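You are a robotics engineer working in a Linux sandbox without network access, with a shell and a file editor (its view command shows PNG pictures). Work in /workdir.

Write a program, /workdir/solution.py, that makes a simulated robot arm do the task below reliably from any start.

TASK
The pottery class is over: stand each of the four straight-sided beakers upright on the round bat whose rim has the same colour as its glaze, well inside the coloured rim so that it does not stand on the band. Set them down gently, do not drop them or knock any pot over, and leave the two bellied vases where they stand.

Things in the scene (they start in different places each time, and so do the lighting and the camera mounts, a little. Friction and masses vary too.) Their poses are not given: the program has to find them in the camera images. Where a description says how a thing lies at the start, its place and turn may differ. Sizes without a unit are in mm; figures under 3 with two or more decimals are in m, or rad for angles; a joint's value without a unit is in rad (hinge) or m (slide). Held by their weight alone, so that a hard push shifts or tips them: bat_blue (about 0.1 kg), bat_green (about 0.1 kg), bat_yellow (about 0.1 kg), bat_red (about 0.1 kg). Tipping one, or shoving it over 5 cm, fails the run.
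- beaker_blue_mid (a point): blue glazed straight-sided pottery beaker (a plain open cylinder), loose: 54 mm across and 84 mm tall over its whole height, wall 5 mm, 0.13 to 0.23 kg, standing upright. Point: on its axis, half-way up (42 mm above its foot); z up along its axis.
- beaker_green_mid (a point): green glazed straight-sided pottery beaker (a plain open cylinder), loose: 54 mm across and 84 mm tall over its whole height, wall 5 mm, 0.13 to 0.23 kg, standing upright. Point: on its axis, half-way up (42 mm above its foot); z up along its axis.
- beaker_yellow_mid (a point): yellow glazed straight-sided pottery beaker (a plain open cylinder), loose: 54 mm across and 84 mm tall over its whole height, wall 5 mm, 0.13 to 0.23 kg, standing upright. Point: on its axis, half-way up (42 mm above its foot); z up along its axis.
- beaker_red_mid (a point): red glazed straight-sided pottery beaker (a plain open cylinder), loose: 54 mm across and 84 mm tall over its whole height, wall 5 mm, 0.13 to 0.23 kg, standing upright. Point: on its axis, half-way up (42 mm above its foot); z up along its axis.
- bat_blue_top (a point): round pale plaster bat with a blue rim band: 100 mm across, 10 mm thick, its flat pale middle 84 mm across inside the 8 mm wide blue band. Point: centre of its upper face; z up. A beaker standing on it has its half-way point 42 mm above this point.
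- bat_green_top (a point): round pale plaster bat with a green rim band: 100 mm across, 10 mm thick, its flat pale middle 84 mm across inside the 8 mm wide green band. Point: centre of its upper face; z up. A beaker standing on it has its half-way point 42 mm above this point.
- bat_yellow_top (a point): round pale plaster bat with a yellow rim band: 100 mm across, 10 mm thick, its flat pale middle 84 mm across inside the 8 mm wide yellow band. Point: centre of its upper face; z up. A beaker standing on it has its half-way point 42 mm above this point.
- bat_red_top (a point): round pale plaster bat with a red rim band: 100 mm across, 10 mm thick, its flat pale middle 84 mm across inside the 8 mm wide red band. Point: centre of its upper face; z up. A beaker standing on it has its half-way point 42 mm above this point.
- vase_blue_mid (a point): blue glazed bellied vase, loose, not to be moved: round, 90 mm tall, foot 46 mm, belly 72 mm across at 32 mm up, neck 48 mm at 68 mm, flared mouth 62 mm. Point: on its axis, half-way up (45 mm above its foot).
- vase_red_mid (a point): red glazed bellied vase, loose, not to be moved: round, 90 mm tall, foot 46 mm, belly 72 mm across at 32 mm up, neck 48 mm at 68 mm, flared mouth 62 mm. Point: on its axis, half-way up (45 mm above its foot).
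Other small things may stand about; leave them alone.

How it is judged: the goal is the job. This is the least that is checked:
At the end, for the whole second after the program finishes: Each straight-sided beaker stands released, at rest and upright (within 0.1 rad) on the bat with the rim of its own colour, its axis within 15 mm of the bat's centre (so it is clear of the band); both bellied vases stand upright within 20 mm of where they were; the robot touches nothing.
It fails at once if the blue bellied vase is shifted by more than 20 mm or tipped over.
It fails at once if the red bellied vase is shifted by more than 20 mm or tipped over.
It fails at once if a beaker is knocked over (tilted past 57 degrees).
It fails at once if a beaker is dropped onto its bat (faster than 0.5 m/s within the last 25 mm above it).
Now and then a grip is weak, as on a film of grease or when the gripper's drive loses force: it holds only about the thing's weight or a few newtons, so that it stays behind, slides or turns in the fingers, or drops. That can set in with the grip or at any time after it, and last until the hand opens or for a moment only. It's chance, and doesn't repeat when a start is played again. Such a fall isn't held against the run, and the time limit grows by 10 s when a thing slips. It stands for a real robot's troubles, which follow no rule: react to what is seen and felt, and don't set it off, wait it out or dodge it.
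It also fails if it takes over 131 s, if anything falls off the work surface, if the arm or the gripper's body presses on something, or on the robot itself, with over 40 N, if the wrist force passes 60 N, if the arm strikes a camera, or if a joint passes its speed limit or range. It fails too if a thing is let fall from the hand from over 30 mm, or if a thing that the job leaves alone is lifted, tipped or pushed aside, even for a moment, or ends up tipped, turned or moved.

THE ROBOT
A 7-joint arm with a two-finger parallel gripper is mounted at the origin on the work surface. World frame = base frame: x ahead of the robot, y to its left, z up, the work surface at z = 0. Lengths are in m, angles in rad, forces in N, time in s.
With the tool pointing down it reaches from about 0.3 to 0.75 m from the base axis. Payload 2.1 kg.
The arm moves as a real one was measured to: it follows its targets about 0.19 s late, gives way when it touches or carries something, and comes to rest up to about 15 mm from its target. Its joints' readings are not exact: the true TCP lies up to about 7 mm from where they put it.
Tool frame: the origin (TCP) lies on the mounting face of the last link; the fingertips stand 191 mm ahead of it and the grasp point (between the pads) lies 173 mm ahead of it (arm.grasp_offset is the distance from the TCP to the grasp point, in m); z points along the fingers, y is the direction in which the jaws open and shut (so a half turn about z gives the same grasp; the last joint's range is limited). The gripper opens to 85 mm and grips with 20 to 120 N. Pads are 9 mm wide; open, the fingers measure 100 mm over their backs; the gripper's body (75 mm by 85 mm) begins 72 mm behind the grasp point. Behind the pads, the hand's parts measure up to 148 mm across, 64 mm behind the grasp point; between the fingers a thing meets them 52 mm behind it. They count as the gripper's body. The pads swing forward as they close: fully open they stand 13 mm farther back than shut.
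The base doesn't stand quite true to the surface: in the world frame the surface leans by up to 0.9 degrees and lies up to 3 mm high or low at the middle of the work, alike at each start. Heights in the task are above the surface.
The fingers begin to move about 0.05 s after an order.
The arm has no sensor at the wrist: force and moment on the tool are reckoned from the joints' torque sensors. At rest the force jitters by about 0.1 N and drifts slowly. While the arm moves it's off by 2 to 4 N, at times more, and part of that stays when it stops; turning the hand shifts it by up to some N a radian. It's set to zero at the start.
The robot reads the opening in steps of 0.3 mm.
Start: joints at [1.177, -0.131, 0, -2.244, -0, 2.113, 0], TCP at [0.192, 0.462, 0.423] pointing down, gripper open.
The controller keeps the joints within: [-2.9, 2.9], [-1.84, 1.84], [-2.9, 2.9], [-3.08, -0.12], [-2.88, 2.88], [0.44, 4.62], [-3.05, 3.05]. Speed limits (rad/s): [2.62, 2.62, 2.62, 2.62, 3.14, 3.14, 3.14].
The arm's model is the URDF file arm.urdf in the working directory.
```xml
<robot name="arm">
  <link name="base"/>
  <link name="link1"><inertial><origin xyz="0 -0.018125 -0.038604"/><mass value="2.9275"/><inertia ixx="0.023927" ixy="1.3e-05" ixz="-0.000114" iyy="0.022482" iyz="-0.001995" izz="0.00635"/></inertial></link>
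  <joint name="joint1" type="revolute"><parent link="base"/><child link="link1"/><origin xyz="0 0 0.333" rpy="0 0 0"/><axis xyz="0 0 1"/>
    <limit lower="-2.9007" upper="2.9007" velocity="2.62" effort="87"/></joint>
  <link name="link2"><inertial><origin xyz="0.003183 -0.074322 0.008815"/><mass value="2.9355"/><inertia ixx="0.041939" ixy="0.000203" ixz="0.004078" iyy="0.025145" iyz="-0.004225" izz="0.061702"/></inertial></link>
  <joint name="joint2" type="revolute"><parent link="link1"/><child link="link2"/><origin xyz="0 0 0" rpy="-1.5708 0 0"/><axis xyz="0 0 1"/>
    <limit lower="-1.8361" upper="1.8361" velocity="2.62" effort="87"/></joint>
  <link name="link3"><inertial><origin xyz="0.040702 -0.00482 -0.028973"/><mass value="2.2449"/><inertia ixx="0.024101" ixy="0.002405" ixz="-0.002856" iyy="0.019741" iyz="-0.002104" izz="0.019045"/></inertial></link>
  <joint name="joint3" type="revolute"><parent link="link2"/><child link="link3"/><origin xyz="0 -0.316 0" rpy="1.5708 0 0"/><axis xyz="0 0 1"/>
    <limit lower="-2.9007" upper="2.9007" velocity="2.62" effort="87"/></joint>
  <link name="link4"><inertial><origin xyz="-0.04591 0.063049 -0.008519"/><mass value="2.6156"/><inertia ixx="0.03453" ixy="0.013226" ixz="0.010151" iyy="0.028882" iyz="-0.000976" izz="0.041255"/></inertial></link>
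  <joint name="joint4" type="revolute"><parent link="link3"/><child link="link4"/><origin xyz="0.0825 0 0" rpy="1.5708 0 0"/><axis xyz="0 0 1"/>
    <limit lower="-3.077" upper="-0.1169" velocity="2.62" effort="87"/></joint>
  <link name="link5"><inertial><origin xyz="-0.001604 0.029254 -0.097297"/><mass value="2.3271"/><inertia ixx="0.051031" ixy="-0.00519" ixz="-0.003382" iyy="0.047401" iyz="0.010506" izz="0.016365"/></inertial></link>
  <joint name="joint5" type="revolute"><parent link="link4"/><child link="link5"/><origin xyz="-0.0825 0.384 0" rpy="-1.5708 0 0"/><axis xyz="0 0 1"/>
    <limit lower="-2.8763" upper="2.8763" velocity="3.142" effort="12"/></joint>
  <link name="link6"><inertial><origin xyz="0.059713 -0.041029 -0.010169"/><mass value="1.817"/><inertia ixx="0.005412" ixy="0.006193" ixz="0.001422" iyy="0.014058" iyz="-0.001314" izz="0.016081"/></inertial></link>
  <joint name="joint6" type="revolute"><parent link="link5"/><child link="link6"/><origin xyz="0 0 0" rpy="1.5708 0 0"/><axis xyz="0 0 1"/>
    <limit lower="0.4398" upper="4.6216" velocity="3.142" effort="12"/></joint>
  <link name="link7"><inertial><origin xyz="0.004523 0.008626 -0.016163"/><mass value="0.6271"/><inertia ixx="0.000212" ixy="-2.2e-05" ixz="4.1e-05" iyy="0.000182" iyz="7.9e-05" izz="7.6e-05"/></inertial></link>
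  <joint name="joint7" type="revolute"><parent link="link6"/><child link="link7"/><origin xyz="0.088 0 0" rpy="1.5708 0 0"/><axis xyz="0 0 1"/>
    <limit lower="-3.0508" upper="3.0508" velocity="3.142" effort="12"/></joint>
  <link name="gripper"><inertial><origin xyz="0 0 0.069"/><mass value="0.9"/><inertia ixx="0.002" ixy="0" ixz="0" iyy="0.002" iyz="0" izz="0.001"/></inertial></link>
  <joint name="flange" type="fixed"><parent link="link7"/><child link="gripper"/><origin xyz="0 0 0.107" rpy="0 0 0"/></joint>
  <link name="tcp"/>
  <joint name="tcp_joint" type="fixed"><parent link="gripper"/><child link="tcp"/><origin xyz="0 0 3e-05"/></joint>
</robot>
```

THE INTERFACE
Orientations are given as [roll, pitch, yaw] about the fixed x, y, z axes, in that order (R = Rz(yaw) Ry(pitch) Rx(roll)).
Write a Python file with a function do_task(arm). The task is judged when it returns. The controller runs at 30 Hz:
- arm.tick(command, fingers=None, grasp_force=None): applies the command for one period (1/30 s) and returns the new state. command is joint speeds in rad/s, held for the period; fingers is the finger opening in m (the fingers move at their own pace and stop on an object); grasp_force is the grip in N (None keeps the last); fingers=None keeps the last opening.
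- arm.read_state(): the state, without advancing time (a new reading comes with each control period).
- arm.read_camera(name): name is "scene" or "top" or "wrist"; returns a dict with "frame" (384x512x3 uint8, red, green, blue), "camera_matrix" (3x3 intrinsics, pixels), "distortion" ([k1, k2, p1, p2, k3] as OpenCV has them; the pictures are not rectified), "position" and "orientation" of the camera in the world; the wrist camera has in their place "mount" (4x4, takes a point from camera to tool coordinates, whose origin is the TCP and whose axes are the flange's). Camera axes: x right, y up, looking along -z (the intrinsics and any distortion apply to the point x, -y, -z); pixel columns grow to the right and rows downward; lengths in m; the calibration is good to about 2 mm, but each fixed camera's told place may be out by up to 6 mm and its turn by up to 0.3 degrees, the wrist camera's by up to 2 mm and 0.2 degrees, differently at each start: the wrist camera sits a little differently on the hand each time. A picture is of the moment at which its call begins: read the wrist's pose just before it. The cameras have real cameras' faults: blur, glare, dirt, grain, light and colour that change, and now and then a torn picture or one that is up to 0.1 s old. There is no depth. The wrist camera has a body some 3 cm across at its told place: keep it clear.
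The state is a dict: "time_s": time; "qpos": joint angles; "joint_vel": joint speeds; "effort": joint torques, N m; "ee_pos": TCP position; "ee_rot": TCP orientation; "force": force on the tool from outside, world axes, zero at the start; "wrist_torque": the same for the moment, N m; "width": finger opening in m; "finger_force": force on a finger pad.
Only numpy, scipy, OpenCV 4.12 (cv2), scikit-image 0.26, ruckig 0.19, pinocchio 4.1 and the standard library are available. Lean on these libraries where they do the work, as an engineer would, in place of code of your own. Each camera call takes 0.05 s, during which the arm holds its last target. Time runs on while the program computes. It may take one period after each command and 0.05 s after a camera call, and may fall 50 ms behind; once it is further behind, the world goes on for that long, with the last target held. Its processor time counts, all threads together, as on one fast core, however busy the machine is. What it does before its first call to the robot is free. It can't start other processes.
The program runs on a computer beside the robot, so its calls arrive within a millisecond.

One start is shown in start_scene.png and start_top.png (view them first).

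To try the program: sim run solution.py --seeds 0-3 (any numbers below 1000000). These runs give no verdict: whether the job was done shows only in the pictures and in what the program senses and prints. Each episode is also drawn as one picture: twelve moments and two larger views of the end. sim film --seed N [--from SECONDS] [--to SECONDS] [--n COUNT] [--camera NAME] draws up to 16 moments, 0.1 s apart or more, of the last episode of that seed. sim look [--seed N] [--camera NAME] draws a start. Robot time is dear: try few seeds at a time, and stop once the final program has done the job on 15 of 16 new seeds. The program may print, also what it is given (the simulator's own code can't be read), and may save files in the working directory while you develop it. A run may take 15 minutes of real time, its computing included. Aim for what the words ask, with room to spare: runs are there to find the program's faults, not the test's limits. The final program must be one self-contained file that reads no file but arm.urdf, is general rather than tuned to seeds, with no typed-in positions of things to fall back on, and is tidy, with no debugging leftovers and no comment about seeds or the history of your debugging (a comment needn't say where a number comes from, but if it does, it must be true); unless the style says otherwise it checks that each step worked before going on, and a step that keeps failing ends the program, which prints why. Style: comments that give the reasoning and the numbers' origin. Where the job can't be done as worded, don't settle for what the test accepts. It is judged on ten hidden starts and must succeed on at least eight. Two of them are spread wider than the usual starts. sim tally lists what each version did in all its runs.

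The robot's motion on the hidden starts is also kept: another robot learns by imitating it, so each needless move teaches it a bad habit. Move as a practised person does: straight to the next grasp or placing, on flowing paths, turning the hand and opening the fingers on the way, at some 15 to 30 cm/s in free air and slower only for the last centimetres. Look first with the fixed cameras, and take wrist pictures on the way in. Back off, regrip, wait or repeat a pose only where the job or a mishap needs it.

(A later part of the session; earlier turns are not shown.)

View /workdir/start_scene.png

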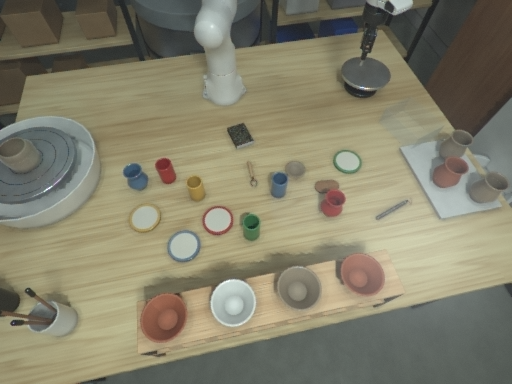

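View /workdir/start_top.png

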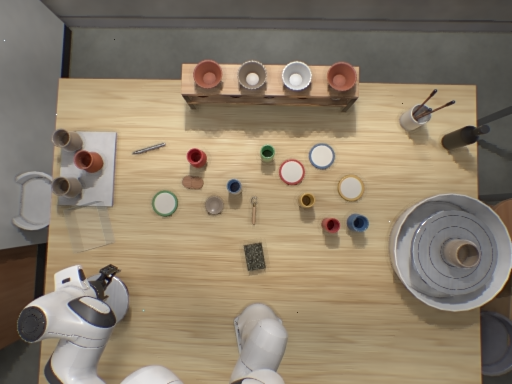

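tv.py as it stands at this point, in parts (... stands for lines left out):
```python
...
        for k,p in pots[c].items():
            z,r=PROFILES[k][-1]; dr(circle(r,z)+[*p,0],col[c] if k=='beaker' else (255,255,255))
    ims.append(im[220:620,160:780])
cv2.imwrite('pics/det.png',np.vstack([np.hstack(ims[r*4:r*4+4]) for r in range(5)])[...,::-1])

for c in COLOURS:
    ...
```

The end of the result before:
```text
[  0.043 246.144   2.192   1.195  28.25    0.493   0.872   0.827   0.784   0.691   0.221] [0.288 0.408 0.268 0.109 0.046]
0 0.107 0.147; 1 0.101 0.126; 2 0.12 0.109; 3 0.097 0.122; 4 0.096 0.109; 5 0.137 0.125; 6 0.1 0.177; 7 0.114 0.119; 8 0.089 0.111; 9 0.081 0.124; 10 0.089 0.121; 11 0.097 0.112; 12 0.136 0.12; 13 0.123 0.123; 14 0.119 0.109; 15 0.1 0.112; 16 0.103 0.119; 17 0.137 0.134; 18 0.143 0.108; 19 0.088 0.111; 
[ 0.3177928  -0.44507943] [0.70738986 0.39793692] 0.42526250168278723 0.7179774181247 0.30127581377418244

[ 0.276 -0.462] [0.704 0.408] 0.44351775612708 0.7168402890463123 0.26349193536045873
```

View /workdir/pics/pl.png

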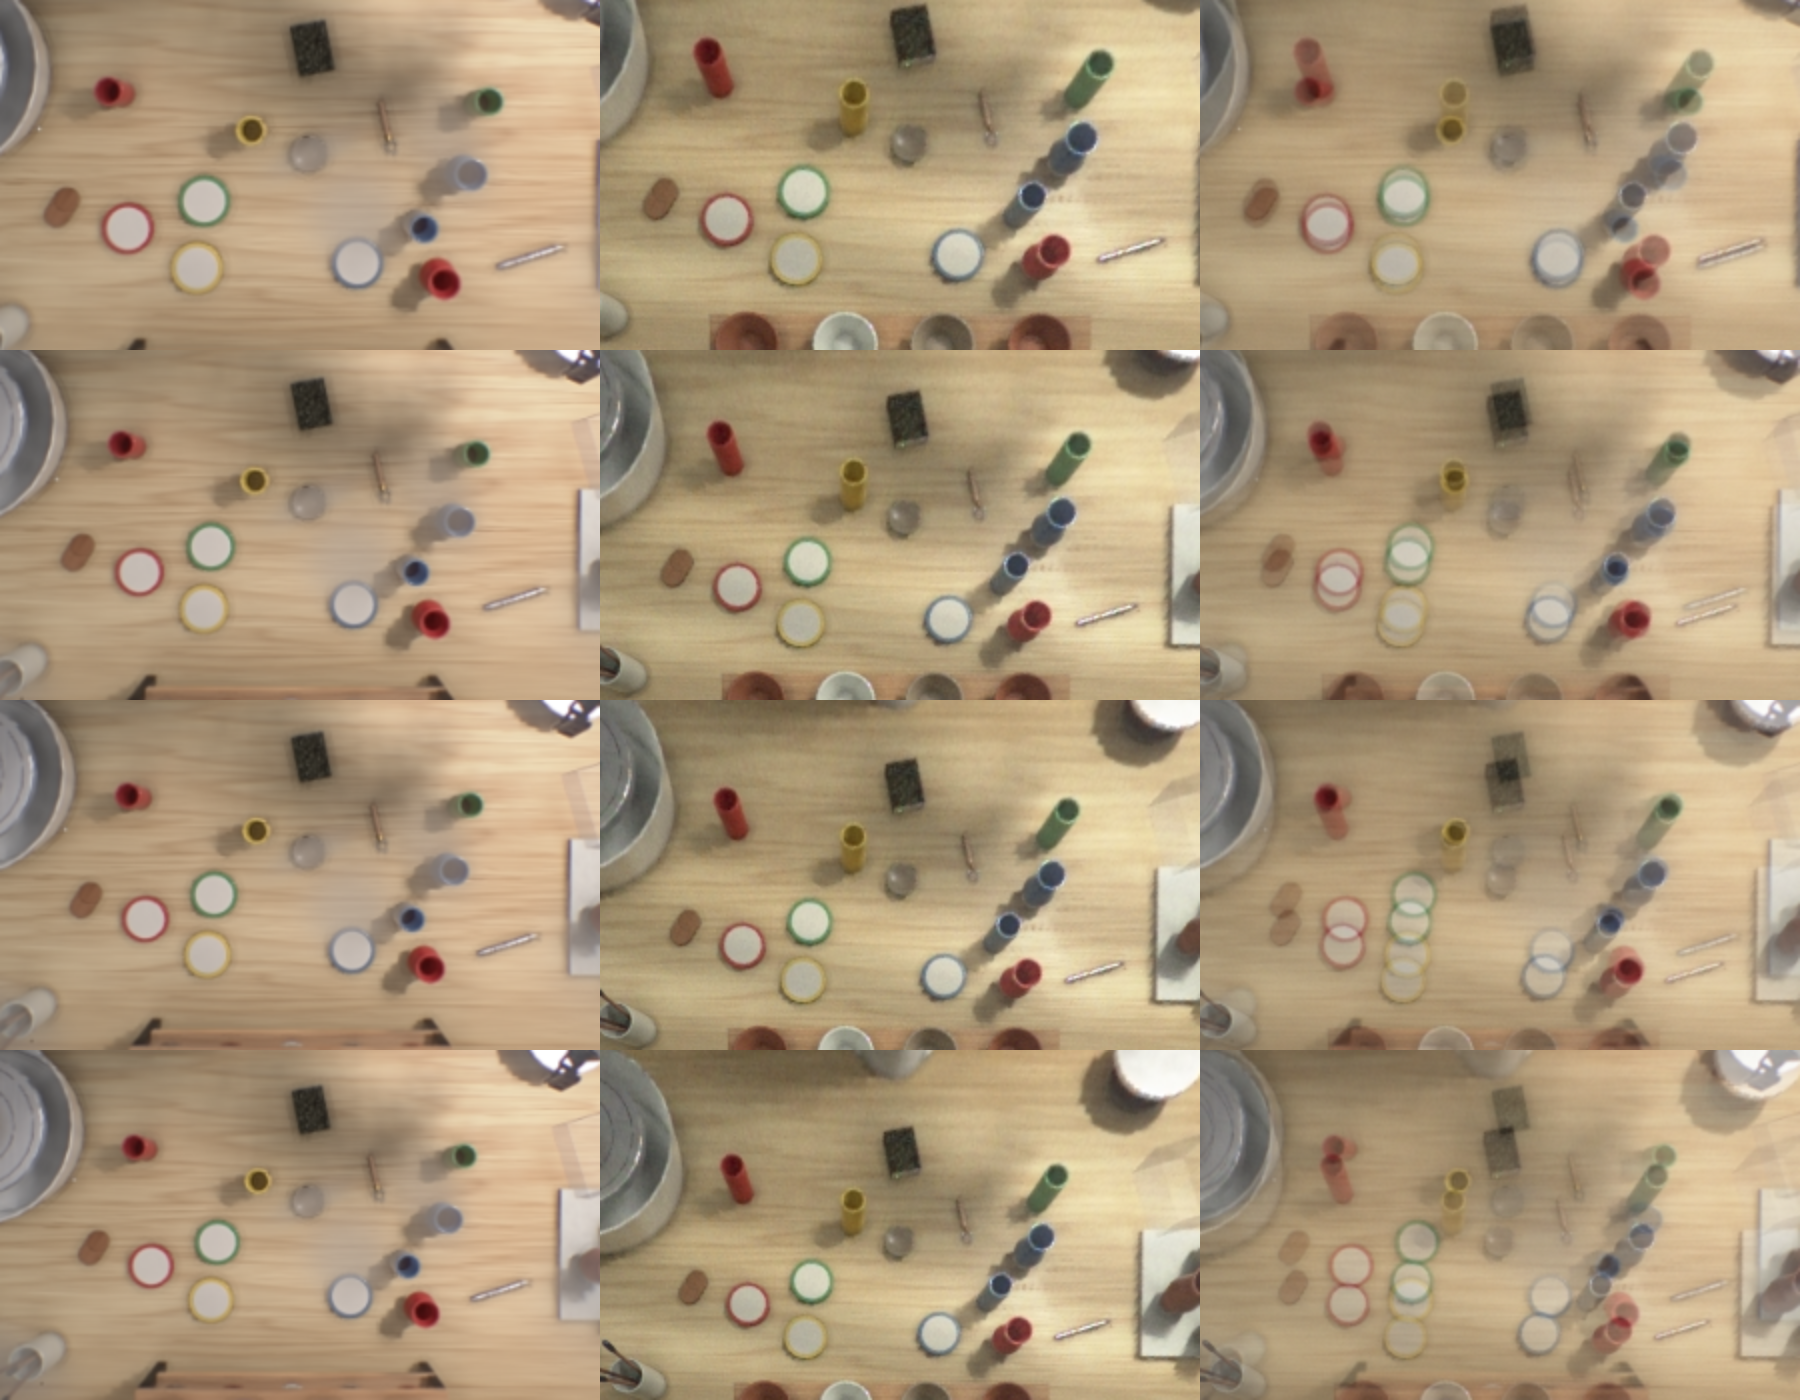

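```bash
cd /workdir; cat > solution.py <<'E'
"""Stand four glazed beakers on the bats of their own colour.

The two fixed cameras give the layout to about 1 cm. The jaws leave 15 mm a side round a
beaker and the pads are 9 mm wide, so the last millimetres come from wrist pictures taken
on the way in: they show the beaker and the bat relative to the hand, which cancels the
errors of the fixed cameras and of the joint readings.

Lengths are in m. A "pose" is (x, y, z, yaw) of the grasp point, the tool pointing down.
"""
import itertools

import cv2
import numpy as np
import pinocchio as pin
from scipy.optimize import least_squares, linear_sum_assignment
from scipy.spatial.transform import Rotation

cv2.setNumThreads(1)  # processor time is counted over all threads

DT = 1 / 30

# Sizes from the task description.
COLOURS = ("blue", "green", "yellow", "red")
VASE_COLOURS = ("blue", "red")
BEAKER_R, BEAKER_H, WALL = 0.027, 0.084, 0.005
BAT_R, BAT_PALE_R, BAT_H = 0.050, 0.042, 0.010
VASE_R, VASE_H = 0.036, 0.090
OPEN = 0.085
# (height, radius) up each kind of pot; the vase's points at 16 and 50 mm round off its belly.
PROFILES = {"beaker": ((0.0, BEAKER_R), (BEAKER_H, BEAKER_R)),
            "vase": ((0.0, 0.023), (0.016, 0.032), (0.032, VASE_R), (0.050, 0.031),
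                     (0.068, 0.024), (VASE_H, 0.031))}

# Hue (centre, half-width, degrees) of each glaze relative to the table, read from sample
# pictures. Blue is wide because warm glare turns it purple.
HUES = {"blue": (-122, 52), "green": (145, 45), "yellow": (53, 25), "red": (-15, 27)}

# The table is searched on this grid, whose cell is about one pixel of a fixed camera.
CELL = 0.004
GRID_X = np.arange(0.10, 0.86, CELL)
GRID_Y = np.arange(-0.68, 0.68, CELL)

# Gripped 52 mm up, a beaker hangs with its centre of mass below the pads, its rim is 20 mm
# short of the palm, and the wide part of the hand (64 mm back) is 26 mm above the vases.
GRIP_Z = 0.052
GRIP_FORCE = 50.0    # some 20 times the heaviest beaker's weight
CLEAR = 0.025        # room left round and above pots: camera error plus tracking error
CLEAR_Z = 0.120      # grasp point height from which the open fingertips pass over every pot
TRAVEL_Z = 0.165     # the empty hand travels here, where the wrist camera has a good view
LOW_CARRY = 0.055    # height of a carried foot: over bats, tools and dishes, yet not far to fall
SPEED, TURN_SPEED, CREEP = 0.28, 1.3, 0.025  # m/s in free air, rad/s, m/s at touch-down
TRIES = 5            # per beaker


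class Mishap(Exception):
    """A step did not work; the beaker has to be found and taken again."""


class GiveUp(Exception):
    """The job cannot be finished."""


# ---------------------------------------------------------------- pictures

def circle(radius, height, count=48):
    a = np.linspace(0, 2 * np.pi, count, endpoint=False)
    return np.c_[radius * np.cos(a), radius * np.sin(a), np.full(count, height)]


def sample(layer, pixels):
    """Bilinear values of an image at a (rows, columns, 2) array of pixel positions."""
    return cv2.remap(layer, pixels.astype(np.float32), None, cv2.INTER_LINEAR)


def log_image(image):
    """Logarithms make contrast independent of the light; the 12 keeps dark grain small."""
    return cv2.log(image.astype(np.float32) + 12)


def hue_gap(a, b):
    return np.abs((a - b + 180) % 360 - 180)


class View:
    """A rectified picture and its pinhole camera in the world."""
    _maps = {}

    def __init__(self, shot, frame, rotation, position):
        K = shot["camera_matrix"]
        if K.tobytes() not in self._maps:
            self._maps[K.tobytes()] = cv2.initUndistortRectifyMap(
                K, shot["distortion"], None, K, frame.shape[1::-1], cv2.CV_16SC2)
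        self.image = cv2.remap(frame, *self._maps[K.tobytes()], cv2.INTER_LINEAR,
                               borderMode=cv2.BORDER_REPLICATE)
        self.position = np.asarray(position)
        self.KR = K @ np.diag([1.0, -1.0, -1.0]) @ rotation.T

    def project(self, points):
        p = (points - self.position) @ self.KR.T
        return p[..., :2] / p[..., 2:]

    def on_plane(self, layer, height):
        """The layer resampled on the table grid (rows x, columns y) at the given height."""
        corner = np.array([GRID_X[0], GRID_Y[0], height]) - self.position
        warp = self.KR @ np.c_[[0, CELL, 0], [CELL, 0, 0], corner]
        return cv2.warpPerspective(layer, warp, (len(GRID_Y), len(GRID_X)),
                                   flags=cv2.INTER_LINEAR | cv2.WARP_INVERSE_MAP)

    def read_colours(self, window):
        """Colour as a ratio to the table round about, so that casts and shade drop out.

        `window` (pixels) has to be a few times as wide as the things in the picture.
        """
        small = cv2.resize(self.image, None, fx=19 / window, fy=19 / window,
                           interpolation=cv2.INTER_AREA)
        table = cv2.resize(cv2.medianBlur(small, 19), self.image.shape[1::-1])
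        r, g, b = cv2.split(cv2.GaussianBlur(log_image(self.image) - log_image(table), (0, 0), 0.6))
        self.chroma = cv2.merge([r - (g + b) / 2, (g - b) * 0.866])
        self.greyish = np.clip((b - r) / 0.15, 0, 1)  # white, grey and blue are bluer than wood
        size, hue = cv2.cartToPolar(*cv2.split(self.chroma), angleInDegrees=True)
        # A glaze is vivid and, unlike plaster, darker than wood in at least one channel.
        dark = np.clip(-np.minimum(np.minimum(r, g), b) / 0.45 - 0.2, 0, 1)
        glazed = np.clip(size / 0.3 - 0.2, 0, 1) * dark
        self.glaze = {c: glazed * np.clip(1 - (hue_gap(hue, centre) - span) / 15, 0, 1)
                      for c, (centre, span) in HUES.items()}


# ---------------------------------------------------------------- layout, from the fixed cameras

def fixed_view(arm, name):
    """The median of three pictures, which is rid of a torn one and of much of the grain."""
    shots = [arm.read_camera(name) for _ in range(3)]
    a, b, c = (s["frame"] for s in shots)
    frame = np.maximum(np.minimum(a, b), np.minimum(np.maximum(a, b), c))
    rotation = Rotation.from_euler("xyz", shots[0]["orientation"]).as_matrix()
    view = View(shots[0], frame, rotation, shots[0]["position"])
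    view.read_colours(window=76)
    return view


def disc_mean(layer, radius):
    n = int(radius / CELL) + 1
    disc = np.clip(radius / CELL + 0.5 - np.hypot(*np.mgrid[-n:n + 1, -n:n + 1]), 0, 1)
    return cv2.filter2D(layer, -1, disc / disc.sum())


def distance_from(xy):
    return np.hypot(GRID_X[:, None] - xy[0], GRID_Y - xy[1])


def peaks(score, count, apart=0.06):
    """The best places on a grid map that lie within reach, as (xy, score)."""
    reach = distance_from((0, 0))
    score = np.where((reach > 0.25) & (reach < 0.82), score, -1.0)
    found = []
    for _ in range(count):
        i, j = np.unravel_index(score.argmax(), score.shape)
        found.append((np.array([GRID_X[i], GRID_Y[j]]), score[i, j]))
        score[distance_from(found[-1][0]) < apart] = -1
    return found


def find_bats(views):
    """Each bat's centre. Whatever the band's colour, the plaster inside it is paler."""
    n = int(BAT_R / CELL) + 1
    dx, dy = np.mgrid[-n:n + 1, -n:n + 1] * CELL
    d = np.hypot(dx, dy) + 1e-9
    ring = np.exp(-0.5 * ((d - BAT_PALE_R) / 0.002) ** 2)
    ring /= ring.sum()
    maps = []
    for view in views:
        pale = view.on_plane(log_image(view.image.min(2)), BAT_H)
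        gx, gy = cv2.Sobel(pale, -1, 0, 1, scale=1 / 8), cv2.Sobel(pale, -1, 1, 0, scale=1 / 8)
        size = np.hypot(gx, gy) + 0.03
        inward = -cv2.filter2D(gx / size, -1, ring * dx / d) - cv2.filter2D(gy / size, -1, ring * dy / d)
        plaster = disc_mean(view.on_plane(view.greyish, BAT_H), 0.036)
        maps.append(np.clip(inward, 0, None) * (0.4 + 0.6 * plaster))
    # The cameras may disagree by 2 cm; either one alone may be dazzled.
    a, b = (cv2.dilate(m, np.ones((5, 5), np.uint8)) for m in maps)
    places, hues = [], []
    for xy, _ in peaks(np.sqrt(a * b) + 0.25 * sum(maps), len(COLOURS), apart=0.08):
        each = [peaks(m * (distance_from(xy) < 0.02), 1)[0] for m in maps]
        if max(score for _, score in each) < 0.4:  # a clear bat scores about 0.8
            raise Mishap("the fixed cameras do not show four bats")
        places.append(np.average([p for p, _ in each], 0, [score ** 2 + 1e-6 for _, score in each]))
        band = [sample(view.chroma, view.project(circle(0.047, BAT_H) + [*p, 0])[None])[0]
                for view, (p, _) in zip(views, each)]
        hues.append(np.degrees(np.arctan2(*np.median(np.vstack(band), 0)[::-1])))
    cost = hue_gap(np.array(hues), np.array([[HUES[c][0]] for c in COLOURS])) ** 2
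    return {c: np.r_[places[i], BAT_H] for c, i in zip(COLOURS, linear_sum_assignment(cost)[1])}


def match_pot(view, colour, kind, xy):
    """Slide a pot's silhouette over the glaze near xy; returns (correlation, place)."""
    half, search, fine = 21, 5, 4  # pixels, pixels, oversampling
    foot = np.array([*xy, 0.0])
    middle = view.project(foot + [0, 0, BEAKER_H / 2])
    rings = [view.project(circle(r, z, 24) + foot) - np.round(middle) + half for z, r in PROFILES[kind]]
    side = 2 * half + 1
    canvas = np.zeros((side * fine, side * fine), np.uint8)
    for pair in zip(rings, rings[1:]):
        corners = np.round(((np.vstack(pair) + 0.5) * fine - 0.5) * 16).astype(np.int32)
        cv2.fillConvexPoly(canvas, cv2.convexHull(corners), 255, shift=4)
    shape = cv2.resize(canvas, (side, side), interpolation=cv2.INTER_AREA).astype(np.float32) / 255
    # Only a 5 pixel border counts as background, so that neighbours do not spoil the match.
    mask = cv2.dilate(np.round(shape), cv2.getStructuringElement(cv2.MORPH_ELLIPSE, (11, 11)))
    patch = cv2.getRectSubPix(view.glaze[colour], (side + 2 * search,) * 2, tuple(np.round(middle)))
    score = cv2.matchTemplate(patch, cv2.GaussianBlur(shape, (0, 0), 0.6), cv2.TM_CCOEFF_NORMED, mask=mask)
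    score = np.nan_to_num(score, posinf=0, neginf=0).clip(0, 1)
    _, best, _, at = cv2.minMaxLoc(cv2.resize(score, None, fx=fine, fy=fine, interpolation=cv2.INTER_CUBIC))
    ray = np.linalg.solve(view.KR, [*(middle + (np.array(at) + 0.5) / fine - 0.5 - search), 1.0])
    return best, (view.position + ray * (BEAKER_H / 2 - view.position[2]) / ray[2])[:2]


def find_pots(views, colour):
    """The feet of the beaker and, if there is one, of the vase of this colour."""
    maps = []
    for view in views:  # a standing pot shows its glaze low down, half-way up and at the top
        levels = [disc_mean(view.on_plane(view.glaze[colour], z), 0.022) for z in (0.012, 0.042, 0.075)]
        maps.append(np.cbrt(np.prod(levels, 0).clip(0)))
    spots = peaks(np.sqrt(maps[0] * maps[1]) + 0.15 * sum(maps), 4)
    kinds = ("beaker", "vase") if colour in VASE_COLOURS else ("beaker",)
    fits = [[[match_pot(view, colour, kind, xy) for view in views] for xy, _ in spots] for kind in kinds]
    likeness = np.array([[np.mean([score for score, _ in fit]) for fit in row] for row in fits])
    chosen = linear_sum_assignment(likeness + 0.3 * np.array([s for _, s in spots]), maximize=True)[1]
    feet = {}
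    for kind, row, i in zip(kinds, fits, chosen):
        scores, places = zip(*row[i])
        if max(scores) < 0.6:  # a clear pot correlates at about 0.9
            raise Mishap(f"the fixed cameras do not show the {colour} {kind} standing")
        feet[kind] = np.r_[np.average(places, 0, np.square(scores)), 0.0]
    return feet


def find_furniture(views):
    """Outline points of big things, such as the potter's wheel, at the height of the hand.

    Both cameras must see something other than wood there, which rules out glare.
    """
    a, b = (view.on_plane(view.greyish, 0.12) > 0.6 for view in views)
    outlines, _ = cv2.findContours((a & b).astype(np.uint8), cv2.RETR_EXTERNAL, cv2.CHAIN_APPROX_NONE)
    big = [o[::2, 0] for o in outlines if cv2.contourArea(o) * CELL ** 2 > np.pi * BAT_R ** 2]
    cells = np.vstack(big or [np.zeros((0, 2), int)])
    return np.c_[GRID_X[cells[:, 1]], GRID_Y[cells[:, 0]]]


# ---------------------------------------------------------------- close-ups, from the wrist camera

def ring_edges(radius, height):
    points = circle(radius, height)
    return points, np.cross([0, 0, 1], points) / radius


def bat_edges(eye):
    """Points and tangents of the band's two edges, from the centre of the bat's top."""
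    return map(np.vstack, zip(ring_edges(BAT_PALE_R, 0), ring_edges(BAT_R, 0)))


def beaker_edges(eye):
    """The rim's two edges, and the sides and foot as seen from `eye`; from the foot's centre."""
    edges = [ring_edges(BEAKER_R - WALL, BEAKER_H), ring_edges(BEAKER_R, BEAKER_H)]
    points, tangents = ring_edges(BEAKER_R, 0)
    facing = points @ eye > BEAKER_R ** 2
    edges.append((points[facing], tangents[facing]))
    away = np.hypot(eye[0], eye[1])
    if away > BEAKER_R:
        for a in np.arctan2(eye[1], eye[0]) + np.array([-1, 1]) * np.arccos(BEAKER_R / away):
            line = [[BEAKER_R * np.cos(a), BEAKER_R * np.sin(a), z] for z in np.linspace(0.008, 0.07, 7)]
            edges.append((line, [[0, 0, 1]] * len(line)))
    return map(np.vstack, zip(*edges))


def offsets(reach, step, heights=(0.0,)):
    across = np.arange(-reach, reach + step / 2, step)
    return np.stack(np.meshgrid(across, across, heights), -1).reshape(-1, 3)


class WristView(View):
    def __init__(self, shot, state):
        self.rotation = Rotation.from_euler("xyz", state["ee_rot"]).as_matrix()
        self.tcp = np.asarray(state["ee_pos"])
        mount = shot["mount"]
        super().__init__(shot, shot["frame"], self.rotation @ mount[:3, :3], self.tcp + self.rotation @ mount[:3, 3])
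        self.tones = cv2.GaussianBlur(log_image(cv2.medianBlur(self.image, 3)), (0, 0), 0.8)
        gx, gy = cv2.Sobel(self.tones, -1, 1, 0, scale=1 / 8), cv2.Sobel(self.tones, -1, 0, 1, scale=1 / 8)
        xx, xy, yy = (cv2.transform(a * b, np.ones((1, 3))) for a, b in ((gx, gx), (gx, gy), (gy, gy)))
        # Edge direction as a doubled angle, saturating so that faint and strong edges count alike.
        self.direction = cv2.merge([xx - yy, 2 * xy]) / (xx + yy + 0.03 ** 2)[..., None]
        self.hidden = np.zeros(self.image.shape[:2], np.uint8)

    def hide_beaker(self, foot):
        """Mark what this beaker covers, so that a bat behind it is fitted on the rest."""
        hull = self.project(np.vstack([circle(BEAKER_R + 0.002, z) for z in (0, BEAKER_H)]) + foot)
        cv2.fillConvexPoly(self.hidden, cv2.convexHull(hull.astype(np.int32)), 1)

    def normals(self, points, tangents):
        along = self.project(points + 1e-4 * tangents) - self.project(points)
        return along[:, ::-1] * [1, -1] / np.linalg.norm(along, axis=1, keepdims=True)

    def locate(self, edges, places, may_lean=False):
        """Fit a shape, starting from the best of the candidate places.

        Returns its place, its lean (rad), and the share of its visible outline that lies on
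        edges in the picture. Its size in the picture gives its depth, so a picture that is a
        little old, taken on the way down, still gives the right x and y.
        """
        points, tangents = edges(self.position - places.mean(0))
        n = self.normals(points + places.mean(0), tangents)
        pixels = self.project(places[:, None] + points)
        seen = sample(self.direction, pixels) * (1 - sample(self.hidden, pixels))[..., None]
        doubled = np.c_[n[:, 0] ** 2 - n[:, 1] ** 2, 2 * n[:, 0] * n[:, 1]]
        start = places[np.einsum("pnk,nk->p", seen, doubled).argmax()]

        points, tangents = edges(self.position - start)
        pixels = self.project(points + start)
        visible = (sample(self.hidden, pixels[None])[0] == 0) & (pixels > 4).all(1) \
            & (pixels < np.array(self.hidden.shape[::-1]) - 5).all(1)
        if visible.sum() < 30:
            return start, 0.0, 0.0
        points, tangents = points[visible], tangents[visible]
        n = self.normals(points + start, tangents)
        spread = np.array([0.02, 0.02, 0.008, *[0.1 if may_lean else 0.004] * 2])  # of the prior

        def outline(move):
            move = move * spread
            return self.project(start + move[:3] + points @ pin.exp3(np.r_[move[3:], 0]).T)

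        move = np.zeros(5)
        for window in (4.0, 2.5, 2.0):  # pixels searched to either side of the outline
            steps = np.arange(-window - 0.5, window + 0.6, 0.5)
            pixels = outline(move)
            across = sample(self.tones, pixels[:, None] + steps[:, None] * n[:, None])
            slope = np.linalg.norm(across[:, 2:] - across[:, :-2], axis=2)
            best = (slope * np.exp(-0.5 * (steps[1:-1] / window) ** 2)).argmax(1)
            strength = slope[np.arange(len(n)), best]
            found = pixels + steps[best + 1, None] * n
            weight = strength / (strength + 0.05)
            move = least_squares(lambda m: np.r_[weight * ((outline(m) - found) * n).sum(1), 0.5 * m],
                                 move, loss="cauchy", f_scale=0.5, max_nfev=4).x
        on_edge = (np.abs(((outline(move) - found) * n).sum(1)) < 1.0) & (strength > 0.03)
        move = move * spread
        return start + move[:3], np.hypot(*move[3:]), on_edge.mean()


class Sightings:
    """The place of one thing, pooled from the wrist pictures of one approach."""

    def __init__(self, guess):
        self.place = np.array(guess)
        self.places, self.doubts = [], []

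    def add(self, place, doubt):
        """Pool a sighting with the others; the median leaves out old and torn pictures."""
        self.places.append(place)
        self.doubts.append(doubt)
        places, weights = np.array(self.places), np.array(self.doubts) ** -2.0
        gaps = np.linalg.norm(places[:, None, :2] - places[:, :2], axis=2)
        agree = gaps[(gaps @ weights).argmin()] < 0.004
        self.place = np.average(places[agree], 0, weights[agree])
        self.support = agree.sum()

    @property
    def sure(self):
        return bool(self.places) and self.support >= 2


# ---------------------------------------------------------------- motion

def stroke(seconds, ramp=0.5):
    """Progress from 0 to 1, one value a tick: a steady speed with smooth ramps added."""
    speed = np.convolve(np.ones(max(round(seconds / DT), 4)), np.hanning(round(ramp / DT) + 2)[1:-1])
    return np.cumsum(speed) / speed.sum()


def overlay(start, parts):
    """The path made by overlapping moves, each (first tick, displacement at every tick)."""
    path = np.tile(start, (max(first + len(move) for first, move in parts), 1))
    for first, move in parts:
        path[first:first + len(move)] += move
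        path[first + len(move):] += move[-1]
    return path


def vertical(rise, speed=SPEED, ramp=0.5):
    return np.outer(stroke(abs(rise) / speed, ramp), [0, 0, rise, 0])


def sweep(start, goal, bulge=0.0, skew=0.0):
    """The level part of a move, with the turn of the hand; `bulge` bends it sideways."""
    way = goal - start
    s = np.linspace(0, 1, 60)
    side = np.array([-way[1], way[0]]) / max(np.hypot(way[0], way[1]), 1e-6)
    curve = np.outer(s, way[:2]) + np.outer(bulge * np.sin(np.pi * s) * (1 + skew * (2 * s - 1)), side)
    length = np.r_[0, np.cumsum(np.linalg.norm(np.diff(curve, axis=0), axis=1) + 1e-9)]
    done = stroke(max(length[-1] / SPEED, abs(way[3]) / TURN_SPEED), ramp=0.7)
    x, y = (np.interp(done * length[-1], length, c) for c in curve.T)
    return np.c_[x, y, 0 * done, done * way[3]]


def off_column(level):
    """How far the hand's parts (up to 74 mm from its axis) are from either end of a sweep."""
    def gap(d):
        return np.hypot(d[:, 0], d[:, 1]) + 0.074 * np.abs(d[:, 3])
    return gap(level), gap(level[-1] - level)


def arch(start, level, floor, top, down):
    """Rise to `top`, sweep and come down, overlapping the three as far as `floor` allows.

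    `floor` is the least height for each tick of the sweep.
    """
    up = vertical(top - start[2])
    floor = np.minimum(floor, top - 1e-6)
    ticks = np.arange(len(level))
    risen = np.searchsorted(np.maximum.accumulate(start[2] + up[:, 2]), floor)
    sweep_at = max(0, (risen - ticks).max())
    still_above = np.searchsorted(-(top + down[:, 2]), -floor)
    bound = still_above < len(down)
    down_at = (sweep_at + ticks - still_above)[bound].max(initial=max(len(up) - 4, 0))
    return overlay(start, [(0, up), (sweep_at, level), (down_at, down)])


class Hand:
    """Steers the grasp point along paths, with feedback on the joints.

    The arm trails its targets and friction stops it short of them. The lag is left alone,
    as it only smooths the motion: a model of it says where the joints should be by now,
    and the feedback removes the remainder.
    """
    # Fitted to a logged move: target - joint = LAG * speed + INERTIA * acceleration + friction.
    LAG = np.array([0.19, 0.25, 0.19, 0.25, 0.19, 0.22, 0.19])
    INERTIA = 0.015
    FRICTION = np.array([0.005, 0.012, 0.0, 0.018, 0.0, 0.024, 0.014])
    GAIN, INTEGRAL_GAIN = 0.8, 3.0  # low enough for the arm's delay of about 0.1 s
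    FREE = [0, 1, 3, 4, 5, 6]       # joint 3 stays put, which keeps the elbow up

    def __init__(self, arm):
        self.arm = arm
        self.model = pin.buildModelFromUrdf("arm.urdf")
        self.data = self.model.createData()
        self.frame = self.model.getFrameId("tcp")
        self.reach = arm.grasp_offset
        self.state = arm.read_state()
        self.joints = np.array(self.state["qpos"])
        self.target, self.expected = self.joints.copy(), self.joints.copy()
        self.expected_speed, self.integral, self.push = np.zeros((3, 7))
        self.pose = np.r_[self.point, self.state["ee_rot"][2]]
        self.velocity = np.zeros(3)
        self.follow(self.pose[None])

    @property
    def point(self):
        """The grasp point as the joints' readings give it."""
        return self.state["ee_pos"] + pin.rpy.rpyToMatrix(*self.state["ee_rot"])[:, 2] * self.reach

    @property
    def time(self):
        return self.state["time_s"]

    def solve(self, pose):
        rotation = pin.rpy.rpyToMatrix(np.pi, 0.0, pose[3])
        tcp = pose[:3] + [0, 0, self.reach]
        q = self.joints.copy()
        for _ in range(3):
            jacobian = pin.computeFrameJacobian(self.model, self.data, q, self.frame, pin.LOCAL_WORLD_ALIGNED)
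            pin.framesForwardKinematics(self.model, self.data, q)
            now = self.data.oMf[self.frame]
            error = np.r_[tcp - now.translation, pin.log3(rotation @ now.rotation.T)]
            q[self.FREE] += np.linalg.solve(jacobian[:, self.FREE], error)
        if (q < self.model.lowerPositionLimit + 0.1).any() or (q > self.model.upperPositionLimit - 0.1).any():
            raise GiveUp("the next pose is out of the arm's reach")
        return q

    def tick(self, pose, fingers=None):
        self.pose = np.array(pose)
        self.joints = self.solve(self.pose)
        error = self.expected - self.state["qpos"]
        self.integral = np.clip(self.integral + self.INTEGRAL_GAIN * error * DT, -0.06, 0.06)
        # Lean into the friction of each joint as it gets under way, and keep that at rest.
        moving = (self.joints - self.expected) / self.LAG
        self.push += np.minimum(np.abs(moving) * DT / 0.006, 0.3) * (np.sign(moving) - self.push)
        wanted = self.joints + self.FRICTION * self.push + self.GAIN * error + self.integral
        limit = 0.6 * self.model.velocityLimit
        command = np.clip((wanted - self.target) / DT, -limit, limit)
        self.target += command * DT
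        self.update(self.arm.tick(command, fingers=fingers, grasp_force=GRIP_FORCE))
        if np.linalg.norm(self.state["force"]) > 35:  # the limit is 40 N
            raise GiveUp("the hand has run into something")

    def update(self, state):
        elapsed, before = state["time_s"] - self.time, self.point
        self.state = state
        if elapsed <= 0:
            return
        self.velocity = (self.point - before) / elapsed
        steps = int(np.ceil(elapsed / 0.01))
        for _ in range(steps):
            pull = self.joints - self.expected - self.LAG * self.expected_speed
            self.expected_speed += pull / self.INERTIA * elapsed / steps
            self.expected += self.expected_speed * elapsed / steps

    def look(self):
        state = self.arm.read_state()
        self.looked = state["time_s"]
        return WristView(self.arm.read_camera("wrist"), state)

    def follow(self, path):
        """Start on a path. `shift` moves what is left of it; `step` runs it."""
        self.path, self.index, self.pace = path, 0.0, 1.0
        self.shift, self.shifted, self.shift_speed = np.zeros((3, 3))
        self.looked = -np.inf

    @property
    def arrived(self):
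        return self.index >= len(self.path) - 1

    def step(self, fingers=None, go=True):
        """One tick along the path; with go=False the hand comes to a halt within 0.2 s."""
        self.pace = np.clip(self.pace + (DT if go else -DT) / 0.2, 0, 1)
        self.index += self.pace
        pose = np.array([np.interp(self.index, np.arange(len(self.path)), c) for c in self.path.T])
        # Corrections blend in through a critically damped filter, in about 0.4 s.
        self.shift_speed += (100 * (self.shift - self.shifted) - 20 * self.shift_speed) * DT
        self.shifted += self.shift_speed * DT
        self.tick(pose + np.r_[self.shifted, 0], fingers)

    def run(self, path, fingers=None):
        self.follow(path)
        while not self.arrived:
            self.step(fingers)

    def halt(self, fingers=None):
        while self.pace > 0 and not self.arrived:
            self.step(fingers, go=False)


# ---------------------------------------------------------------- the job

class Job:
    def __init__(self, arm):
        self.arm = arm
        self.hand = Hand(arm)
        self.home = self.hand.pose.copy()
        self.beakers, self.vases = {}, {}
        self.unchecked = None  # the colour last set down, until a picture has confirmed it
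        self.todo = list(COLOURS)
        self.opening = OPEN

    def survey(self):
        for _ in range(TRIES):
            views = [fixed_view(self.arm, name) for name in ("top", "scene")]
            try:
                self.bats = find_bats(views)
                pots = {c: find_pots(views, c) for c in COLOURS}
            except Mishap as mishap:
                reason = mishap
                continue
            self.beakers = {c: pots[c]["beaker"] for c in COLOURS}
            self.vases = {c: pots[c]["vase"] for c in VASE_COLOURS}
            self.furniture = find_furniture(views)
            return
        raise GiveUp(reason)

    def next_colour(self):
        """The first of the order that has the least travel with an empty hand."""
        def travel(order):
            starts = [self.hand.pose[:2]] + [self.bats[c][:2] for c in order]
            return sum(np.linalg.norm(self.beakers[c][:2] - s) for c, s in zip(order, starts))
        return min(itertools.permutations(self.todo), key=travel)[0]

    def obstacles(self, colour):
        """Rows of (x, y, radius, height) for all that is tall, bar this beaker."""
        rows = [[*p[:2], BEAKER_R, p[2] + BEAKER_H] for c, p in self.beakers.items() if c != colour]
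        rows += [[*p[:2], VASE_R, VASE_H] for p in self.vases.values()]
        return np.array(rows + [[*p, 0.0, 0.15] for p in self.furniture])

    def choose_yaw(self, colour, place):
        """The least turn that leaves room for the hand; also returns that room."""
        # Within 100 degrees of straight out, the camera keeps to the side away from the shelves.
        yaws = np.arctan2(place[1], place[0]) + np.radians(np.arange(-100, 101, 4))
        if yaws[0] < self.hand.pose[3] < yaws[-1]:
            yaws = np.r_[yaws, self.hand.pose[3]]
        things = self.obstacles(colour)
        dx, dy = (things[:, :2] - place[:2]).T
        cos, sin = np.cos(yaws)[:, None], np.sin(yaws)[:, None]
        # From above, the open fingers and their links fit in a rectangle of 148 by 40 mm.
        beyond = np.maximum([np.abs(dx * cos + dy * sin) - 0.020, np.abs(dy * cos - dx * sin) - 0.074], 0)
        room = (np.hypot(*beyond) - things[:, 2]).min(1)
        best = (np.abs(yaws - self.hand.pose[3]) + 200 * np.maximum(CLEAR - room, 0)).argmin()
        return yaws[best], room[best]

    def sight(self, view, edges, sightings):
        """Look for a thing where it is expected, and pool what is found."""
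        place, _, share = view.locate(edges, sightings.place + offsets(0.010 if sightings.sure else 0.026, 0.002))
        print("   sight", edges.__name__, round(self.hand.time, 2), self.hand.point.round(4), place.round(4), round(share, 2))
        if share > 0.55 and abs(place[2] - sightings.place[2]) < 0.025:
            # A picture may be late or blurred, so it is worth less the faster the hand sweeps.
            sightings.add(place, 0.001 + 0.04 * np.hypot(*self.hand.velocity[:2]))

    def pick(self, colour):
        """Go to the beaker in one arch, homing in on it on the way, and grip it."""
        hand = self.hand
        foot = self.beakers[colour]
        yaw, room = self.choose_yaw(colour, foot)
        goal = np.r_[foot + [0, 0, GRIP_Z], yaw]
        level = sweep(hand.pose, goal)
        floor = np.where(np.minimum(*off_column(level)) > 0.002, CLEAR_Z + BAT_H, 0)
        hand.follow(arch(hand.pose, level, floor, TRAVEL_Z, vertical(goal[2] - TRAVEL_Z, 0.16, 0.6)))
        beaker = Sightings(foot)
        deadline = hand.time + 1.5 * len(hand.path) * DT + 3
        while True:
            self.check_placing()
            aim = beaker.place + [0, 0, GRIP_Z]
            miss = hand.point - aim
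            away = np.hypot(*miss[:2])
            if hand.arrived and away < 0.002 and abs(miss[2]) < 0.006:
                break
            if hand.time > deadline:
                raise Mishap("the wrist camera does not find it" if not beaker.sure else "the hand cannot get to it")
            coming_down = hand.index > hand.path[:, 2].argmax() and away < 0.09
            if coming_down and (miss[2] > 0.025 or not beaker.sure) and hand.time > hand.looked + 0.25:
                self.sight(hand.look(), beaker_edges, beaker)
                hand.shift = beaker.place - foot
            # The fingertips pass the rim only once the beaker is known to be between them.
            blind = coming_down and hand.pose[2] < aim[2] + 0.065 and hand.pose[2] > aim[2] + 0.03 \
                and (not beaker.sure or np.hypot(*(hand.pose - np.r_[aim, 0])[:2]) > 0.008)
            hand.step(OPEN, go=not blind)
        self.beakers[colour] = beaker.place
        self.grip()

    def grip(self):
        hand = self.hand
        widths = []
        for _ in range(45):
            hand.tick(hand.pose, 0.0)
            widths.append(hand.state["width"])
            if widths[-1] < 0.07 and len(widths) > 3 and widths[-3] - widths[-1] < 0.0005:
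                break
        if abs(widths[-1] - 2 * BEAKER_R) > 0.005:
            raise Mishap(f"the fingers closed to {1000 * widths[-1]:.0f} mm")

    def plan_carry(self, colour, goal):
        """Carry low and round the pots if that is hardly longer, or else over them."""
        start = self.hand.pose
        things = self.obstacles(colour)
        plans = []
        bends = [(0.0, 0.0)] + list(itertools.product((-0.1, -0.07, -0.04, 0.04, 0.07, 0.1), (-0.7, 0, 0.7)))
        for bulge, skew in bends:
            level = sweep(start, goal, bulge, skew)
            xy = start[:2] + level[:, :2]
            reach = np.hypot(*xy.T)
            if bulge and (reach.max() > 0.75 or reach.min() < 0.35):
                continue
            gap = np.linalg.norm(xy[:, None] - things[:, :2], axis=2) - things[:, 2]
            over = np.where(gap < BEAKER_R + CLEAR, things[:, 3] + CLEAR, 0).max(1)
            leaving, landing = off_column(level)
            # The foot leaves the table upwards, so a beaker that stays behind is not dragged over.
            foot = np.maximum(over, np.minimum(LOW_CARRY - 0.012, BAT_H + 2 * landing))
            floor = np.where(np.minimum(leaving, landing) > 0.001, foot + GRIP_Z, 0)
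            top = max(over.max(), LOW_CARRY) + GRIP_Z
            # The last 12 mm are crept, and 10 mm beyond, in case the bat is lower than it looks.
            fast = vertical(goal[2] + 0.018 - top, 0.2)
            down = overlay(np.zeros(4), [(0, fast), (len(fast) - 10, vertical(-0.028, CREEP, 0.2))])
            path = arch(start, level, floor, top, down)
            plans.append((len(path) * DT + 8 * top + 2 * abs(bulge), path))
        return min(plans, key=lambda plan: plan[0])[1]

    def in_hand(self, view, held):
        """The held beaker's foot in the tool frame, or None if the picture does not show it."""
        places = view.tcp + view.rotation @ held + offsets(0.004, 0.002, np.arange(-0.04, 0.011, 0.002))
        foot, lean, share = view.locate(beaker_edges, places, may_lean=True)
        print("   held", round(self.hand.time, 2), (view.rotation.T @ (foot - view.tcp)).round(4), round(lean, 3), round(share, 2))
        return view.rotation.T @ (foot - view.tcp) if share > 0.55 else None

    def carry(self, colour):
        """Take the gripped beaker to its bat, watching both, until the bat is felt."""
        hand = self.hand
        yaw, room = self.choose_yaw(colour, self.bats[colour])
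        goal = np.r_[self.bats[colour] + [0, 0, GRIP_Z], yaw]
        final = pin.rpy.rpyToMatrix(np.pi, 0.0, yaw)
        nominal = np.array([0, 0, hand.reach + GRIP_Z])
        held = nominal
        bat = Sightings(self.bats[colour])
        hand.follow(self.plan_carry(colour, goal))
        hand.looked = hand.time + 0.15
        forces = []
        deadline = hand.time + 1.5 * len(hand.path) * DT + 3
        while hand.time < deadline:
            foot = hand.point + pin.rpy.rpyToMatrix(*hand.state["ee_rot"]) @ (held - [0, 0, hand.reach])
            if hand.state["width"] < 2 * BEAKER_R - 0.008:
                self.beakers[colour] = np.r_[foot[:2], 0]
                raise Mishap("it slipped out of the fingers")
            away, height = np.hypot(*(foot - bat.place)[:2]), foot[2] - bat.place[2]
            near = away < 0.09
            if hand.time > hand.looked + (0.25 if near else 0.5) and (height > 0.012 or not near or not bat.sure):
                view = hand.look()
                seen = self.in_hand(view, held)
                if seen is not None:
                    held = seen
                if near:
                    view.hide_beaker(view.tcp + view.rotation @ held)
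                    self.sight(view, bat_edges, bat)
                hand.shift = bat.place - self.bats[colour] - final @ (held - nominal)
            forces.append(hand.state["force"][2])
            if away < 0.015 and height < 0.012 and len(forces) > 20:
                if min(forces[-2:]) - np.median(forces[-20:-4]) > 4.0 or height < -0.007:
                    print("   touch", round(hand.time, 2), round(height, 4), round(away, 4), np.round(forces[-6:], 1))
                    self.bats[colour] = bat.place
                    self.beakers[colour] = np.r_[foot[:2], bat.place[2]]
                    return
            blind = away < 0.03 and hand.pose[2] < goal[2] + hand.shift[2] + 0.02 and not bat.sure
            hand.step(go=not blind)
        raise GiveUp(f"the wrist camera does not find the {colour} bat")

    def release(self):
        """Take the weight off the hand as the fingers open."""
        hand = self.hand
        hand.follow(hand.pose + vertical(max(hand.point[2] - hand.pose[2], 0), ramp=0.1))
        for _ in range(60):
            hand.step(OPEN)
            if hand.state["width"] > 0.068:
                return
        raise GiveUp("the fingers do not open")

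    def check_placing(self):
        """On the way up from a beaker just set down, see that it stands well inside the band."""
        hand, colour = self.hand, self.unchecked
        if colour is None or hand.point[2] < self.bats[colour][2] + GRIP_Z + 0.03:
            return
        self.unchecked = None
        view = hand.look()
        foot, lean, share = view.locate(beaker_edges, self.beakers[colour] + offsets(0.02, 0.002))
        view.hide_beaker(foot)
        bat, _, bat_share = view.locate(bat_edges, self.bats[colour] + offsets(0.02, 0.002))
        print(f"{colour}: {1000 * np.hypot(*(foot - bat)[:2]):.1f} mm", (foot - bat).round(4), share, bat_share)

    def withdraw(self):
        hand = self.hand
        hand.follow(hand.pose + vertical(TRAVEL_Z - hand.pose[2]))
        while not hand.arrived or hand.point[2] < TRAVEL_Z - 0.01:
            self.check_placing()
            hand.step(OPEN)

    def run(self):
        self.survey()
        while self.todo:
            colour = self.next_colour()
            self.pick(colour)
            self.carry(colour)
            self.release()
            self.todo.remove(colour)
            self.unchecked = colour
        self.withdraw()


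def do_task(arm):
    try:
        Job(arm).run()
    except (GiveUp, Mishap) as reason:
        print(f"Stopped: {reason}.")
E
cat > dev.py <<'E'
import pickle,time as _t
exec(open('solution.py').read())
_do=do_task
class Rec:
    def __init__(s,a): s.a=a; s.grasp_offset=a.grasp_offset; s.log=[]; s.shots=[]; s.pose=None
    def read_state(s): s.st=s.a.read_state(); return s.st
    def tick(s,c,fingers=None,grasp_force=None):
        s.st=s.a.tick(c,fingers=fingers,grasp_force=grasp_force); h=H[0]; s.log.append((c,fingers,s.st,h.pose.copy(),h.expected.copy(),h.target.copy())); return s.st
    def read_camera(s,n):
        r=s.a.read_camera(n); s.shots.append((n,s.st,r)); return r
H=[]
_i=Hand.__init__
def _ii(self,arm): H[:]=[self]; _i(self,arm)
Hand.__init__=_ii
def do_task(arm):
    r=Rec(arm)
    try: _do(r)
    finally:
        n='data/r_%d.pkl'%(_t.time_ns()//1000000%100000000); print('log',n); pickle.dump((r.log,r.shots),open(n,'wb'))
E
cat > off.py <<'E'
import pickle,glob,time
from solution import *
class Fake:
    def __init__(s,d): s.d=d; s.k=0
    def read_camera(s,n): s.k+=1; return s.d[n,s.k%3]
ims=[]
for i in range(20):
    f=Fake(pickle.load(open(f'data/start{i}.pkl','rb'))); vs=[fixed_view(f,n) for n in ('top','scene')]
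    b=find_bats(vs); p={c:find_pots(vs,c) for c in COLOURS}; fu=find_furniture(vs)
    v=vs[0]; im=v.image.copy()
    col=dict(blue=(0,0,255),green=(0,255,0),yellow=(255,255,0),red=(255,0,0))
    def dr(P,c): cv2.polylines(im,[np.round(v.project(P)).astype(np.int32)],True,c)
    for c in COLOURS:
        dr(circle(.058,0)+b[c],col[c])
        for k,q in p[c].items(): dr(circle(.04,.08)+q,col[c] if k=='beaker' else (255,255,255))
    for u in v.project(np.c_[fu,np.full(len(fu),.12)]): cv2.circle(im,tuple(int(a) for a in u),1,(255,0,255),-1)
    ims.append(im[90:340,50:470])
cv2.imwrite('pics/det.png',np.vstack([np.hstack(ims[r*4:r*4+4]) for r in range(5)])[...,::-1])
log,shots,bats,pots=pickle.load(open(sorted(glob.glob('data/e1*'))[-1],'rb'))
for (c,k),st,sh in shots:
    t=time.process_time(); v=WristView(sh,st); t1=time.process_time()
    g=np.r_[bats[c],.01] if k=='bat' else np.r_[pots[c]['beaker'],0]
    p,l,s=v.locate(bat_edges if k=='bat' else beaker_edges,g+offsets(.026,.002)); print(c,k,(1000*(p-g)).round(1),round(s,2),round(t1-t,3),round(time.process_time()-t1,3))
    for cc in VASE_COLOURS:
        g=np.r_[pots[cc]['vase'],0]; p,l,s=v.locate(beaker_edges,g+offsets(.026,.002))
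        if s: print('     vase',(1000*(p-g)).round(1),round(s,2))
E
python3 off.py
```

View /workdir/pics/det.png

```text
blue beaker [  3.3 -10.    2.2] 0.98 0.008 0.012
blue beaker [ 3.1 -8.9  3.7] 0.95 0.009 0.011
blue bat [-0.5 -7.5  7.9] 1.0 0.004 0.008
green beaker [-0.3 -8.5  3.8] 0.97 0.005 0.011
green beaker [-0.5 -8.   6.4] 0.95 0.004 0.011
green bat [ 1.5 -4.5  5.1] 0.97 0.005 0.008
     vase [-6.8 -5.   1.1] 0.55
yellow beaker [ 1.7 -7.2  1.8] 0.95 0.004 0.011
     vase [ -1.7 -10.   18.4] 0.53
yellow beaker [ 1.2 -6.4  3.6] 0.94 0.004 0.011
     vase [-2.4 -4.7  8.1] 0.51
yellow bat [ 1.5 -6.6  5.7] 0.99 0.004 0.009
     vase [ 0.6 -7.7 16.1] 0.56
red beaker [ 4.6 -4.4 -0.6] 0.96 0.004 0.01
     vase [ 7.  -1.6 19.4] 0.54
red beaker [ 4.2 -3.6  0.7] 0.97 0.004 0.01
     vase [ 2.1  3.3 21.2] 0.63
red bat [-0.9 -5.4  8. ] 0.97 0.004 0.008
```

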